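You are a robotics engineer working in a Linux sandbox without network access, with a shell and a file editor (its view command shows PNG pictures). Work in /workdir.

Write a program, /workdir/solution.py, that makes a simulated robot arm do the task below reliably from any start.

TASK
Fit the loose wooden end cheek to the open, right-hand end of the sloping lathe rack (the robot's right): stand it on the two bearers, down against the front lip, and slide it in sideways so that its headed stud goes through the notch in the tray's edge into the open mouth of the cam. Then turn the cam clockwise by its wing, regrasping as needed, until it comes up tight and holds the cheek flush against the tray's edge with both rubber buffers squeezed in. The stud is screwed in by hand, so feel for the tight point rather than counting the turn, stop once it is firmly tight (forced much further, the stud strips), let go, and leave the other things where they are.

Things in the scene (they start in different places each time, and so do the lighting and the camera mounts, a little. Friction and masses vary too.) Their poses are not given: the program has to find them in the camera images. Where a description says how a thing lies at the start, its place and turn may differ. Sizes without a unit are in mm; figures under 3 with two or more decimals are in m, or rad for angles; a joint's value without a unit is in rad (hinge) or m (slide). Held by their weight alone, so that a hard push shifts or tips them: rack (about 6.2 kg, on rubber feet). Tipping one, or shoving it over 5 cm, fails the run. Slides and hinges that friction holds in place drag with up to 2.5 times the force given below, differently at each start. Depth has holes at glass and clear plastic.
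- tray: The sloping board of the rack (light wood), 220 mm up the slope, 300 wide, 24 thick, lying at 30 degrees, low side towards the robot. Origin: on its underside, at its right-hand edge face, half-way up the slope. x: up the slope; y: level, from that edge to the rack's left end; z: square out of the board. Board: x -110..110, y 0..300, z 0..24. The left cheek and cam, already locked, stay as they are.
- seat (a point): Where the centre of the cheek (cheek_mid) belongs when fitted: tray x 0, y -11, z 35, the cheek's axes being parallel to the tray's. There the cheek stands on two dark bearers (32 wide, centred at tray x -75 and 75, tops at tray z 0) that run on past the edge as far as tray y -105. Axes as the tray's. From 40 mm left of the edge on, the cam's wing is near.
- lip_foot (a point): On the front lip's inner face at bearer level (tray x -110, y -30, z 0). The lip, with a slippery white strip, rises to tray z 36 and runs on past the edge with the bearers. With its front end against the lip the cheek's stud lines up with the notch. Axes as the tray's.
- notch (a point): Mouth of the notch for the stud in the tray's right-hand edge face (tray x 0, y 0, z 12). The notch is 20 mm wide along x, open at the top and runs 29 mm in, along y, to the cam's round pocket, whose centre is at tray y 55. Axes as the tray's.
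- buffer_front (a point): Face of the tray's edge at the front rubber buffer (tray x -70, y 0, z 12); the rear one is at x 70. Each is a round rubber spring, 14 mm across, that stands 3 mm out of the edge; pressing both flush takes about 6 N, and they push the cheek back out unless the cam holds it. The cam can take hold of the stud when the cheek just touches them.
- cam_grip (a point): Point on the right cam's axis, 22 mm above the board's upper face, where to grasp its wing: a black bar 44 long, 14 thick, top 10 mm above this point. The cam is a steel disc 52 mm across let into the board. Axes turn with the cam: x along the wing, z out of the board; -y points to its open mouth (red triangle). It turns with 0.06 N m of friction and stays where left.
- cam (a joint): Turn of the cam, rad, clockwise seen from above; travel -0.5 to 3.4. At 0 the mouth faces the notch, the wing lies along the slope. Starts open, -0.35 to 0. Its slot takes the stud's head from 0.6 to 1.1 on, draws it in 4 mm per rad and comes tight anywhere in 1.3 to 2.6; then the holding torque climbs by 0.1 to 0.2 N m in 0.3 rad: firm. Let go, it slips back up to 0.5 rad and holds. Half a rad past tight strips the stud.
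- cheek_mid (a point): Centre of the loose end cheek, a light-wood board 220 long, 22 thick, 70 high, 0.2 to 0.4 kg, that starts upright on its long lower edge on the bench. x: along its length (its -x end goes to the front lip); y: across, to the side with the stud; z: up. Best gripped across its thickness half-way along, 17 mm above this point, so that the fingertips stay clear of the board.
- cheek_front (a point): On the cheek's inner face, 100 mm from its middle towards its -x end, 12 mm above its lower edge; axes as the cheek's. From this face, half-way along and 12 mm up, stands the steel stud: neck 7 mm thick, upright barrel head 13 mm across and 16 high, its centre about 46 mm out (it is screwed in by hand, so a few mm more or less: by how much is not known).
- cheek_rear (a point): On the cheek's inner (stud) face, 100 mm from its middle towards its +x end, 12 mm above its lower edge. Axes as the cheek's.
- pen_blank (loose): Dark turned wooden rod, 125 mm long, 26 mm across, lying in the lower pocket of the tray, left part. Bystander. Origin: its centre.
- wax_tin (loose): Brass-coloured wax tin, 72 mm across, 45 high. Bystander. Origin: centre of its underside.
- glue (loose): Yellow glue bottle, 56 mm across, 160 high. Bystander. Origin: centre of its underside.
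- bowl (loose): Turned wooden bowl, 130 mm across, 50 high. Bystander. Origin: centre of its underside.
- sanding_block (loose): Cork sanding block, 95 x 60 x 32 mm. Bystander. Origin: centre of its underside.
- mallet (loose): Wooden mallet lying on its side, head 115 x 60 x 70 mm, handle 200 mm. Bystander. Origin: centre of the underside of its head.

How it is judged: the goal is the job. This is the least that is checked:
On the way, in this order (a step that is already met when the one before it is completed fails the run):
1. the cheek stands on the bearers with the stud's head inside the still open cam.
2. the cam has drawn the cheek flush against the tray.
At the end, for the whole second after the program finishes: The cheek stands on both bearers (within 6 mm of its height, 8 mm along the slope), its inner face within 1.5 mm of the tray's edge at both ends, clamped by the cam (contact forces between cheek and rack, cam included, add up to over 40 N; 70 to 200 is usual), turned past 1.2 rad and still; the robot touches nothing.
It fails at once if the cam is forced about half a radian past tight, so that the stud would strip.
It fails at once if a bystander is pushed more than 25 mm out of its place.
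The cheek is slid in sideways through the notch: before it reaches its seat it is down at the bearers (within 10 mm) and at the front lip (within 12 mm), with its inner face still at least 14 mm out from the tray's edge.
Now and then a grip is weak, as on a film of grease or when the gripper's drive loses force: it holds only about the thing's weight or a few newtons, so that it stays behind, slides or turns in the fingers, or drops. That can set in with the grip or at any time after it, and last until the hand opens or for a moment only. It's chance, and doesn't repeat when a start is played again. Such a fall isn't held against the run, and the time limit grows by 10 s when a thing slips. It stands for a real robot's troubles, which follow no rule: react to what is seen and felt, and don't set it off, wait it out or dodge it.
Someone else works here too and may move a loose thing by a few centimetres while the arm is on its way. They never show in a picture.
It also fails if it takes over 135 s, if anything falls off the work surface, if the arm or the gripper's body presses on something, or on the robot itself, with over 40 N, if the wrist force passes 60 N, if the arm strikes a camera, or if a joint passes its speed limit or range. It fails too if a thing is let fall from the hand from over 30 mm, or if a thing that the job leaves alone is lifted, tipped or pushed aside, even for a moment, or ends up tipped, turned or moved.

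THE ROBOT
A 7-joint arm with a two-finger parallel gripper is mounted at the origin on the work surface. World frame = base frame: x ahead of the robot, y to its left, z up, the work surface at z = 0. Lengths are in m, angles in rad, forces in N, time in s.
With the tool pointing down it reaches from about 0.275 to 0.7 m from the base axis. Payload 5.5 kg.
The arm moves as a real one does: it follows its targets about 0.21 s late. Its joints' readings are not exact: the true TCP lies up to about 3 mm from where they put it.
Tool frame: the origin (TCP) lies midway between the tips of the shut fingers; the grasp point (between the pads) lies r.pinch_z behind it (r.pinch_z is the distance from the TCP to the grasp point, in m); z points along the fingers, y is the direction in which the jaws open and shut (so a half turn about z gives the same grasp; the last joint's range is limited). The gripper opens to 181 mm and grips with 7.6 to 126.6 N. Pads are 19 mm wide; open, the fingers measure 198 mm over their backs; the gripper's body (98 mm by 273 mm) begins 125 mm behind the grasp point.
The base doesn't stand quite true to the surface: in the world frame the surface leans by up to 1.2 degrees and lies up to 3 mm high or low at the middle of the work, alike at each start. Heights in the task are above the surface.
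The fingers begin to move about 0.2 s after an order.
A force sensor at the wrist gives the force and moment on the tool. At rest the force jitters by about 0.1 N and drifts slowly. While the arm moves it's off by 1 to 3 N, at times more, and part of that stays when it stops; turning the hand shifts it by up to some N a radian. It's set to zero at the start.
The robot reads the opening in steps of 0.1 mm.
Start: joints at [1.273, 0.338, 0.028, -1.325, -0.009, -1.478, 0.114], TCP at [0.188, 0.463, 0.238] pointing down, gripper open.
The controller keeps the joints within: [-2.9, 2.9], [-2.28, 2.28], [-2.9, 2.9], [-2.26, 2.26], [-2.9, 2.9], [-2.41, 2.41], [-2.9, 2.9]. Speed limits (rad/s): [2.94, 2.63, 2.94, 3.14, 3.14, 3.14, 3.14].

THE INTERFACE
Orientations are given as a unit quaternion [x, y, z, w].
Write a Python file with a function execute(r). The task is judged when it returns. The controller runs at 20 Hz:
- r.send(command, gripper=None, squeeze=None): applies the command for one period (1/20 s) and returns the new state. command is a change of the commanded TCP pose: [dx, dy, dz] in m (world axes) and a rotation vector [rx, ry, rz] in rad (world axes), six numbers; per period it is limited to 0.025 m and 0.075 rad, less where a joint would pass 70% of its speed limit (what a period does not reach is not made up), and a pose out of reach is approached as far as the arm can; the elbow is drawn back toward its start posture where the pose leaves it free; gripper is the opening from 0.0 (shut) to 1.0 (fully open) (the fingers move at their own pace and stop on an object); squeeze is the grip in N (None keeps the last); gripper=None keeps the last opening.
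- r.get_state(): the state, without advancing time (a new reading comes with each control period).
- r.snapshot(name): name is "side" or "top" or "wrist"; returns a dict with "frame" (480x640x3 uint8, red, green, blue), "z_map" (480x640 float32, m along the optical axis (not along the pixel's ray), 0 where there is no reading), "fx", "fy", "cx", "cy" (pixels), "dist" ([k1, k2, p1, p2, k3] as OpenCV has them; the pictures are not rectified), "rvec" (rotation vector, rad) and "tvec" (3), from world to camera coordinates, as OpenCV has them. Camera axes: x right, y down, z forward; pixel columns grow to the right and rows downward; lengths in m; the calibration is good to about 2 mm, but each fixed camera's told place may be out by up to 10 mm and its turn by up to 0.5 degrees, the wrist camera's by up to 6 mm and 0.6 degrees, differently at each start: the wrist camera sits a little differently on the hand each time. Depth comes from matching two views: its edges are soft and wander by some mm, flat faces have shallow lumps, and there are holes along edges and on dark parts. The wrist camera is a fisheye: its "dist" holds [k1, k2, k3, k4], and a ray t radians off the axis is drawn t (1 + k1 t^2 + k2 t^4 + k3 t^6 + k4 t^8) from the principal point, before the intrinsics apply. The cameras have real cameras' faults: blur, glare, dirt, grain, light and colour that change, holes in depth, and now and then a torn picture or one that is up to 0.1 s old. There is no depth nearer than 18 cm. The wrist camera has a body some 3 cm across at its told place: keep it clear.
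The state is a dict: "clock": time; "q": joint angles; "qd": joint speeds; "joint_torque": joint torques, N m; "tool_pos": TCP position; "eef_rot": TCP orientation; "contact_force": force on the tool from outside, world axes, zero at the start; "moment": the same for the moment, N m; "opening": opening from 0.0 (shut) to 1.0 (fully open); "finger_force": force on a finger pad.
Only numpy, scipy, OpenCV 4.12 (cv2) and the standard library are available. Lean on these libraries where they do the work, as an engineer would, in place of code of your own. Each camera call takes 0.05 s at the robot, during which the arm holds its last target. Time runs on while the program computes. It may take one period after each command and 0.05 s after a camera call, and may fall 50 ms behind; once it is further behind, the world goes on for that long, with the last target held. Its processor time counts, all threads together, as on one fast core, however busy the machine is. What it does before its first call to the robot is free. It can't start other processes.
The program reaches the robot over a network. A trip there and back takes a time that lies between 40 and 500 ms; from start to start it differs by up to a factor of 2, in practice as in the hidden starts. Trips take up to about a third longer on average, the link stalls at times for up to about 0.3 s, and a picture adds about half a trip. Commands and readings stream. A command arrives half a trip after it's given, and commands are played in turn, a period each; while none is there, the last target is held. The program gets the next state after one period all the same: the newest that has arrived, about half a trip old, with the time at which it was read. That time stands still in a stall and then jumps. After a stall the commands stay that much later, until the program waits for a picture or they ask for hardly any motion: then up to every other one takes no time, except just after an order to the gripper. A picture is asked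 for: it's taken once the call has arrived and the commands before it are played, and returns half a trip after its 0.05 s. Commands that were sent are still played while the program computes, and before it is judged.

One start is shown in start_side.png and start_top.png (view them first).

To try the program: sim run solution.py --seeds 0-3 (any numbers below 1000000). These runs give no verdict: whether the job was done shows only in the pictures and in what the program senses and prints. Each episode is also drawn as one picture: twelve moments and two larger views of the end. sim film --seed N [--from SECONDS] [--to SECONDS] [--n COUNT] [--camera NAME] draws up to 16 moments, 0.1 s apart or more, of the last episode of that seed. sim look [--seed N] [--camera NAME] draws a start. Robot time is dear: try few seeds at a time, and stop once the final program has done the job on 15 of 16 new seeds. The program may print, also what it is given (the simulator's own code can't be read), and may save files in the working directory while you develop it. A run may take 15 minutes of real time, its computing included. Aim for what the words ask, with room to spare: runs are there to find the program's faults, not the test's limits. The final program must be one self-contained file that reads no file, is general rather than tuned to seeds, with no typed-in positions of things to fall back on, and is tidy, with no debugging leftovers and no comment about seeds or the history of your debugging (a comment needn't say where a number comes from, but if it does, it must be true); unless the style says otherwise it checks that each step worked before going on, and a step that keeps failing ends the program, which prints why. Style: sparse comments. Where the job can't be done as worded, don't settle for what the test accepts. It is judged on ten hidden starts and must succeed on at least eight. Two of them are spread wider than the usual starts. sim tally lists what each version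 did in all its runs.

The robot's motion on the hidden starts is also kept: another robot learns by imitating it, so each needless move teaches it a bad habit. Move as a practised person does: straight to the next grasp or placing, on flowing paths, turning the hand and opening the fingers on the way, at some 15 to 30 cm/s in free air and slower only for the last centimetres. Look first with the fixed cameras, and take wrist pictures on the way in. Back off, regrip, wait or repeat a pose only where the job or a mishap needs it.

View /workdir/start_side.png

View /workdir/start_top.png

```bash
cd /workdir; ls -la; sim --help; which sim; python3 -c "import cv2,scipy,numpy;print(cv2.__version__,scipy.__version__,numpy.__version__)"; nproc; python3 -c "import matplotlib"
```

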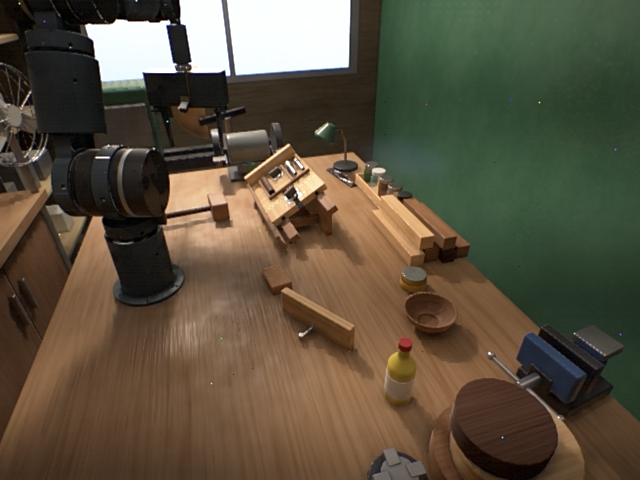

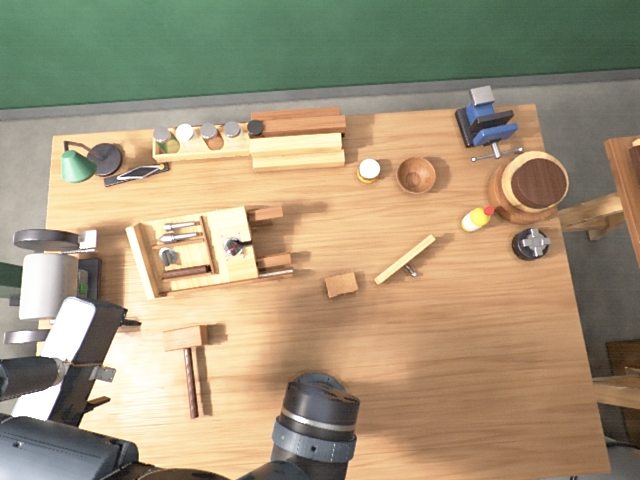

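```text
total 752
drwxr-xr-x  3 agent agent   4096 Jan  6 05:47 .
drwxr-xr-x 23 root  root    4096 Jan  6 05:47 ..
drwxr-xr-x  2 agent agent   4096 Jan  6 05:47 pics
-rw-r--r--  1 agent agent 359651 Jan  1  1970 start_side.png
-rw-r--r--  1 agent agent 394679 Jan  1  1970 start_top.png
usage: sim [-h] {run,look,film,tally} ...

positional arguments:
  {run,look,film,tally}

options:
  -h, --help            show this help message and exit
/bin/sim
4.12.0 1.16.1 2.3.5
4
Traceback (most recent call last):
  File "<string>", line 1, in <module>
    import matplotlib
ModuleNotFoundError: No module named 'matplotlib'
```

```bash
cd /workdir; for c in run look film tally; do sim $c --help; done; ls pics; sim tally
```

```text
usage: sim run [-h] [--seeds SEEDS] [--film] program

positional arguments:
  program

options:
  -h, --help     show this help message and exit
  --seeds SEEDS
  --film
usage: sim look [-h] [--seed SEED] [--camera CAMERA]

options:
  -h, --help       show this help message and exit
  --seed SEED
  --camera CAMERA
usage: sim film [-h] [--seed SEED] [--from START] [--to STOP] [--n N]
                [--camera CAMERA]

options:
  -h, --help       show this help message and exit
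  --seed SEED
  --from START
  --to STOP
  --n N
  --camera CAMERA
usage: sim tally [-h] [program]

positional arguments:
  program

options:
  -h, --help  show this help message and exit
no runs yet
```

```bash
cd /workdir; mkdir -p dev data; cat > dev/grab.py <<'E'
import pickle, time, os, numpy as np
def execute(r):
    s=r.get_state()
    print(s, r.pinch_z, [a for a in dir(r) if not a.startswith('_')])
    d={'state':s}
    for n in ['top','side','wrist','top','side']:
        d.setdefault(n,[]).append(r.snapshot(n))
        print(n, r.get_state()['clock'])
    k=len([f for f in os.listdir('/workdir/data') if f.startswith('g')])
    pickle.dump(d,open('/workdir/data/g%d_%d.pkl'%(k,int(abs(d['top'][0]['tvec'][0])*1e6)),'wb'))
    for n in ['top','side','wrist']:
        print(n,{k:v for k,v in d[n][0].items() if k not in('frame','z_map')})
E
sim run dev/grab.py --seeds 0-5; ls data pics
```

```text
seed 0: ran (4.09 s)
  peaks (forces smoothed over 0.04 s; joint_speed as a share of its limit): {'wrist_N': 0.05, 'joint_speed': 0.0}
  printed:
    {'clock': 0.0, 'q': array([ 1.2727861 ,  0.33868188,  0.02808452, -1.32553518, -0.00920734,
           -1.47850595,  0.11410822]), 'qd': array([-2.36244180e-03, -9.21053329e-04, -1.94556610e-03,  1.07140187e-05,
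            1.34584347e-03,  4.06020221e-03,  4.68125755e-04]), 'joint_torque': array([  0.83524104, -55.96277117,  -3.06372489,  34.41668795,
            -1.68556362,  -0.08159079,   0.06251187]), 'tool_pos': array([0.1875377 , 0.46318964, 0.23804924]), 'eef_rot': array([ 8.29260593e-01,  5.58861889e-01, -4.33938478e-04,  2.63925687e-04]), 'contact_force': array([0., 0., 0.]), 'moment': array([-0.00174354, -0.00112778, -0.00262255]), 'finger_force': 0.0, 'opening': 0.999834107498341} 0.0115 ['Unreachable', 'get_state', 'pinch_z', 'send', 'snapshot']
    top 0.3917
    side 0.9417
    wrist 1.4917
    top 2.05
    side 2.6333
    top {'fx': 390.7, 'fy': 390.15, 'cx': 324.14, 'cy': 242.49, 'dist': array([-0.05513,  0.06234, -0.00062,  0.00087, -0.02063]), 'rvec': array([ 2.1119979 , -2.07339841,  0.24474459]), 'tvec': array([-0.07167994,  0.49380287,  1.14470967])}
    side {'fx': 393.66, 'fy': 392.64, 'cx': 311.07, 'cy': 241.75, 'dist': array([-0.05142,  0.05377, -0.00019,  0.00067, -0.01749]), 'rvec': array([ 2.11427025, -0.31194978,  0.16884586]), 'tvec': array([-0.48099353,  0.12775039,  1.14515213])}
    wrist {'fx': 213.91, 'fy': 214.28, 'cx': 331.88, 'cy': 240.61, 'dist': array([-0.01841, -0.0068 ,  0.00145, -0.0001 ]), 'rvec': array([-2.87888712,  0.55926032,  0.0610799 ]), 'tvec': array([0.00232302, 0.46079452, 0.59307189])}
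seed 1: ran (3.34 s)
  peaks (forces smoothed over 0.04 s; joint_speed as a share of its limit): {'wrist_N': 0.05, 'joint_speed': 0.0}
  printed:
    {'clock': 0.0, 'q': array([ 1.27279141,  0.33868675,  0.02807711, -1.32554047, -0.00920584,
           -1.4784919 ,  0.11409772]), 'qd': array([-2.01383850e-03, -3.57257581e-05,  2.60264103e-03,  2.07303406e-03,
            1.64508689e-03,  2.25067892e-03,  1.15110316e-03]), 'joint_torque': array([ 8.44352828e-01, -5.58949708e+01, -3.03113078e+00,  3.44973967e+01,
           -1.62516791e+00, -5.55506944e-02,  6.14502951e-02]), 'tool_pos': array([0.18753869, 0.46319207, 0.23804521]), 'eef_rot': array([ 8.29258154e-01,  5.58865509e-01, -4.32215798e-04,  2.62994415e-04]), 'contact_force': array([0., 0., 0.]), 'moment': array([ 0.00258796, -0.00592114,  0.00175183]), 'finger_force': 0.0, 'opening': 0.999834107498341} 0.0115 ['Unreachable', 'get_state', 'pinch_z', 'send', 'snapshot']
    top 0.2833
    side 0.6917
    wrist 1.1083
    top 1.5083
    side 1.925
    top {'fx': 390.7, 'fy': 390.15, 'cx': 324.14, 'cy': 242.49, 'dist': array([-0.05513,  0.06234, -0.00062,  0.00087, -0.02063]), 'rvec': array([ 1.97244327, -2.20414257,  0.25925093]), 'tvec': array([-0.01158919,  0.49693702,  1.12056814])}
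    side {'fx': 393.66, 'fy': 392.64, 'cx': 311.07, 'cy': 241.75, 'dist': array([-0.05142,  0.05377, -0.00019,  0.00067, -0.01749]), 'rvec': array([ 2.11052938, -0.26814459,  0.15768124]), 'tvec': array([-0.47135298,  0.12377106,  1.15307904])}
    wrist {'fx': 213.91, 'fy': 214.28, 'cx': 331.88, 'cy': 240.61, 'dist': array([-0.01841, -0.0068 ,  0.00145, -0.0001 ]), 'rvec': array([-2.87888746,  0.5592606 ,  0.06107969]), 'tvec': array([0.00231903, 0.46079465, 0.59307093])}
seed 2: ran (4.17 s)
  peaks (forces smoothed over 0.04 s; joint_speed as a share of its limit): {'wrist_N': 0.05, 'joint_speed': 0.0}
  printed:
    {'clock': 0.0, 'q': array([ 1.27279856,  0.33868693,  0.02808053, -1.32553568, -0.00921162,
           -1.47848764,  0.11410126]), 'qd': array([ 0.00150753,  0.00091543,  0.00145738, -0.00172723,  0.0013508 ,
            0.0010343 ,  0.0004142 ]), 'joint_torque': array([ 8.34017893e-01, -5.59572038e+01, -3.13246380e+00,  3.44159484e+01,
           -1.66698898e+00, -7.69892719e-02, -1.08249528e-02]), 'tool_pos': array([0.18753759, 0.46319779, 0.23804701]), 'eef_rot': array([ 8.29256111e-01,  5.58868546e-01, -4.27331101e-04,  2.61861629e-04]), 'contact_force': array([0., 0., 0.]), 'moment': array([ 0.00065177,  0.00340032, -0.00185194]), 'finger_force': 0.0, 'opening': 0.999834107498341} 0.0115 ['Unreachable', 'get_state', 'pinch_z', 'send', 'snapshot']
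    top 0.4
    side 0.9667
    wrist 1.55
    top 2.1167
    side 2.6917
    top {'fx': 390.7, 'fy': 390.15, 'cx': 324.14, 'cy': 242.49, 'dist': array([-0.05513,  0.06234, -0.00062,  0.00087, -0.02063]), 'rvec': array([ 2.21630897, -1.93881243,  0.2317103 ]), 'tvec': array([-0.09958377,  0.48286636,  1.13027152])}
    side {'fx': 393.66, 'fy': 392.64, 'cx': 311.07, 'cy': 241.75, 'dist': array([-0.05142,  0.05377, -0.00019,  0.00067, -0.01749]), 'rvec': array([ 2.10145576, -0.25757225,  0.19801043]), 'tvec': array([-0.48553019,  0.13926823,  1.13660932])}
    wrist {'fx': 213.91, 'fy': 214.28, 'cx': 331.88, 'cy': 240.61, 'dist': array([-0.01841, -0.0068 ,  0.00145, -0.0001 ]), 'rvec': array([-2.87888735,  0.55925997,  0.0610798 ]), 'tvec': array([0.00231124, 0.4607969 , 0.59307209])}
seed 3: ran (3.43 s)
  peaks (forces smoothed over 0.04 s; joint_speed as a share of its limit): {'wrist_N': 0.05, 'joint_speed': 0.0}
  printed:
    {'clock': 0.0, 'q': array([ 1.27279341,  0.33868598,  0.02807522, -1.32553628, -0.0091987 ,
           -1.4784947 ,  0.11410294]), 'qd': array([ 0.00026316,  0.00138592, -0.0004417 , -0.00117218,  0.00019584,
           -0.00100934,  0.00010332]), 'joint_torque': array([ 9.02852941e-01, -5.59282508e+01, -3.09706597e+00,  3.43540295e+01,
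           -1.66875167e+00, -3.76362359e-02,  7.56005222e-02]), 'tool_pos': array([0.18753569, 0.46319355, 0.2380467 ]), 'eef_rot': array([ 8.29259747e-01,  5.58863147e-01, -4.33499444e-04,  2.59841590e-04]), 'contact_force': array([0., 0., 0.]), 'moment': array([-0.0017224 , -0.00239445, -0.00366153]), 'finger_force': 0.0, 'opening': 0.999834107498341} 0.0115 ['Unreachable', 'get_state', 'pinch_z', 'send', 'snapshot']
    top 0.3
    side 0.7333
    wrist 1.1583
    top 1.5833
    side 2.0083
    top {'fx': 390.7, 'fy': 390.15, 'cx': 324.14, 'cy': 242.49, 'dist': array([-0.05513,  0.06234, -0.00062,  0.00087, -0.02063]), 'rvec': array([ 2.12848285, -2.09856935,  0.19909728]), 'tvec': array([-0.07685073,  0.4735579 ,  1.1761021 ])}
    side {'fx': 393.66, 'fy': 392.64, 'cx': 311.07, 'cy': 241.75, 'dist': array([-0.05142,  0.05377, -0.00019,  0.00067, -0.01749]), 'rvec': array([ 2.12511667, -0.24712541,  0.17460036]), 'tvec': array([-0.47496236,  0.10778809,  1.13734385])}
    wrist {'fx': 213.91, 'fy': 214.28, 'cx': 331.88, 'cy': 240.61, 'dist': array([-0.01841, -0.0068 ,  0.00145, -0.0001 ]), 'rvec': array([-2.87888728,  0.5592602 ,  0.06107984]), 'tvec': array([0.00231943, 0.46079449, 0.59307112])}
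seed 4: ran (3.43 s)
  peaks (forces smoothed over 0.04 s; joint_speed as a share of its limit): {'wrist_N': 0.05, 'joint_speed': 0.0}
  printed:
    {'clock': 0.0, 'q': array([ 1.27279266,  0.33868697,  0.02807903, -1.32553202, -0.00920474,
           -1.47849506,  0.11409141]), 'qd': array([-6.67785701e-04, -9.92379336e-04, -1.06568307e-03,  5.72942780e-04,
            1.11014549e-03, -3.63816980e-05,  9.71372833e-05]), 'joint_torque': array([ 8.58349233e-01, -5.60120750e+01, -3.12184242e+00,  3.44283822e+01,
           -1.69959490e+00,  1.22685351e-02, -2.72495839e-02]), 'tool_pos': array([0.18753754, 0.46319552, 0.2380479 ]), 'eef_rot': array([ 8.29255588e-01,  5.58869320e-01, -4.30850337e-04,  2.60683376e-04]), 'contact_force': array([0., 0., 0.]), 'moment': array([ 0.00680099, -0.00488475,  0.00730348]), 'finger_force': 0.0, 'opening': 0.999834107498341} 0.0115 ['Unreachable', 'get_state', 'pinch_z', 'send', 'snapshot']
    top 0.3083
    side 0.725
    wrist 1.1583
    top 1.5833
    side 2.0083
    top {'fx': 390.7, 'fy': 390.15, 'cx': 324.14, 'cy': 242.49, 'dist': array([-0.05513,  0.06234, -0.00062,  0.00087, -0.02063]), 'rvec': array([ 2.05453498, -2.12530292,  0.23940345]), 'tvec': array([-0.05406808,  0.50970379,  1.1424124 ])}
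    side {'fx': 393.66, 'fy': 392.64, 'cx': 311.07, 'cy': 241.75, 'dist': array([-0.05142,  0.05377, -0.00019,  0.00067, -0.01749]), 'rvec': array([ 2.11362793, -0.33922451,  0.17806751]), 'tvec': array([-0.49027545,  0.12986437,  1.1299621 ])}
    wrist {'fx': 213.91, 'fy': 214.28, 'cx': 331.88, 'cy': 240.61, 'dist': array([-0.01841, -0.0068 ,  0.00145, -0.0001 ]), 'rvec': array([-2.87888728,  0.5592602 ,  0.06107984]), 'tvec': array([0.00231988, 0.46079396, 0.59307064])}
seed 5: ran (3.95 s)
  peaks (forces smoothed over 0.04 s; joint_speed as a share of its limit): {'wrist_N': 0.05, 'joint_speed': 0.0}
  printed:
    {'clock': 0.0, 'q': array([ 1.27279381,  0.33868134,  0.02807765, -1.32554438, -0.00920373,
           -1.47850174,  0.11408981]), 'qd': array([-1.14780500e-03, -2.04692518e-03,  7.53675710e-04, -2.64483294e-05,
            1.24664073e-03, -2.56551032e-03, -1.28502306e-03]), 'joint_torque': array([  0.8866286 , -56.02854257,  -3.05970231,  34.32282142,
            -1.71182964,  -0.09382738,   0.09018017]), 'tool_pos': array([0.18753483, 0.46318719, 0.23804638]), 'eef_rot': array([ 8.29255173e-01,  5.58869929e-01, -4.36079402e-04,  2.64886459e-04]), 'contact_force': array([0., 0., 0.]), 'moment': array([-0.00057476,  0.00153846,  0.00246616]), 'finger_force': 0.0, 'opening': 0.999834107498341} 0.0115 ['Unreachable', 'get_state', 'pinch_z', 'send', 'snapshot']
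    top 0.3667
    side 0.8917
    wrist 1.425
    top 1.95
    side 2.4917
    top {'fx': 390.7, 'fy': 390.15, 'cx': 324.14, 'cy': 242.49, 'dist': array([-0.05513,  0.06234, -0.00062,  0.00087, -0.02063]), 'rvec': array([ 2.05714384, -2.13824705,  0.23858467]), 'tvec': array([-0.05379959,  0.49056957,  1.15740751])}
    side {'fx': 393.66, 'fy': 392.64, 'cx': 311.07, 'cy': 241.75, 'dist': array([-0.05142,  0.05377, -0.00019,  0.00067, -0.01749]), 'rvec': array([ 2.10825985, -0.27339151,  0.15439628]), 'tvec': array([-0.4584847 ,  0.14303495,  1.16721392])}
    wrist {'fx': 213.91, 'fy': 214.28, 'cx': 331.88, 'cy': 240.61, 'dist': array([-0.01841, -0.0068 ,  0.00145, -0.0001 ]), 'rvec': array([-2.87888698,  0.5592603 ,  0.06107951]), 'tvec': array([0.00231361, 0.46079665, 0.59307265])}
6 run
data:
g0_76850.pkl
g1_99583.pkl
g2_71679.pkl
g3_11589.pkl
g4_54068.pkl
g5_53799.pkl

pics:
```

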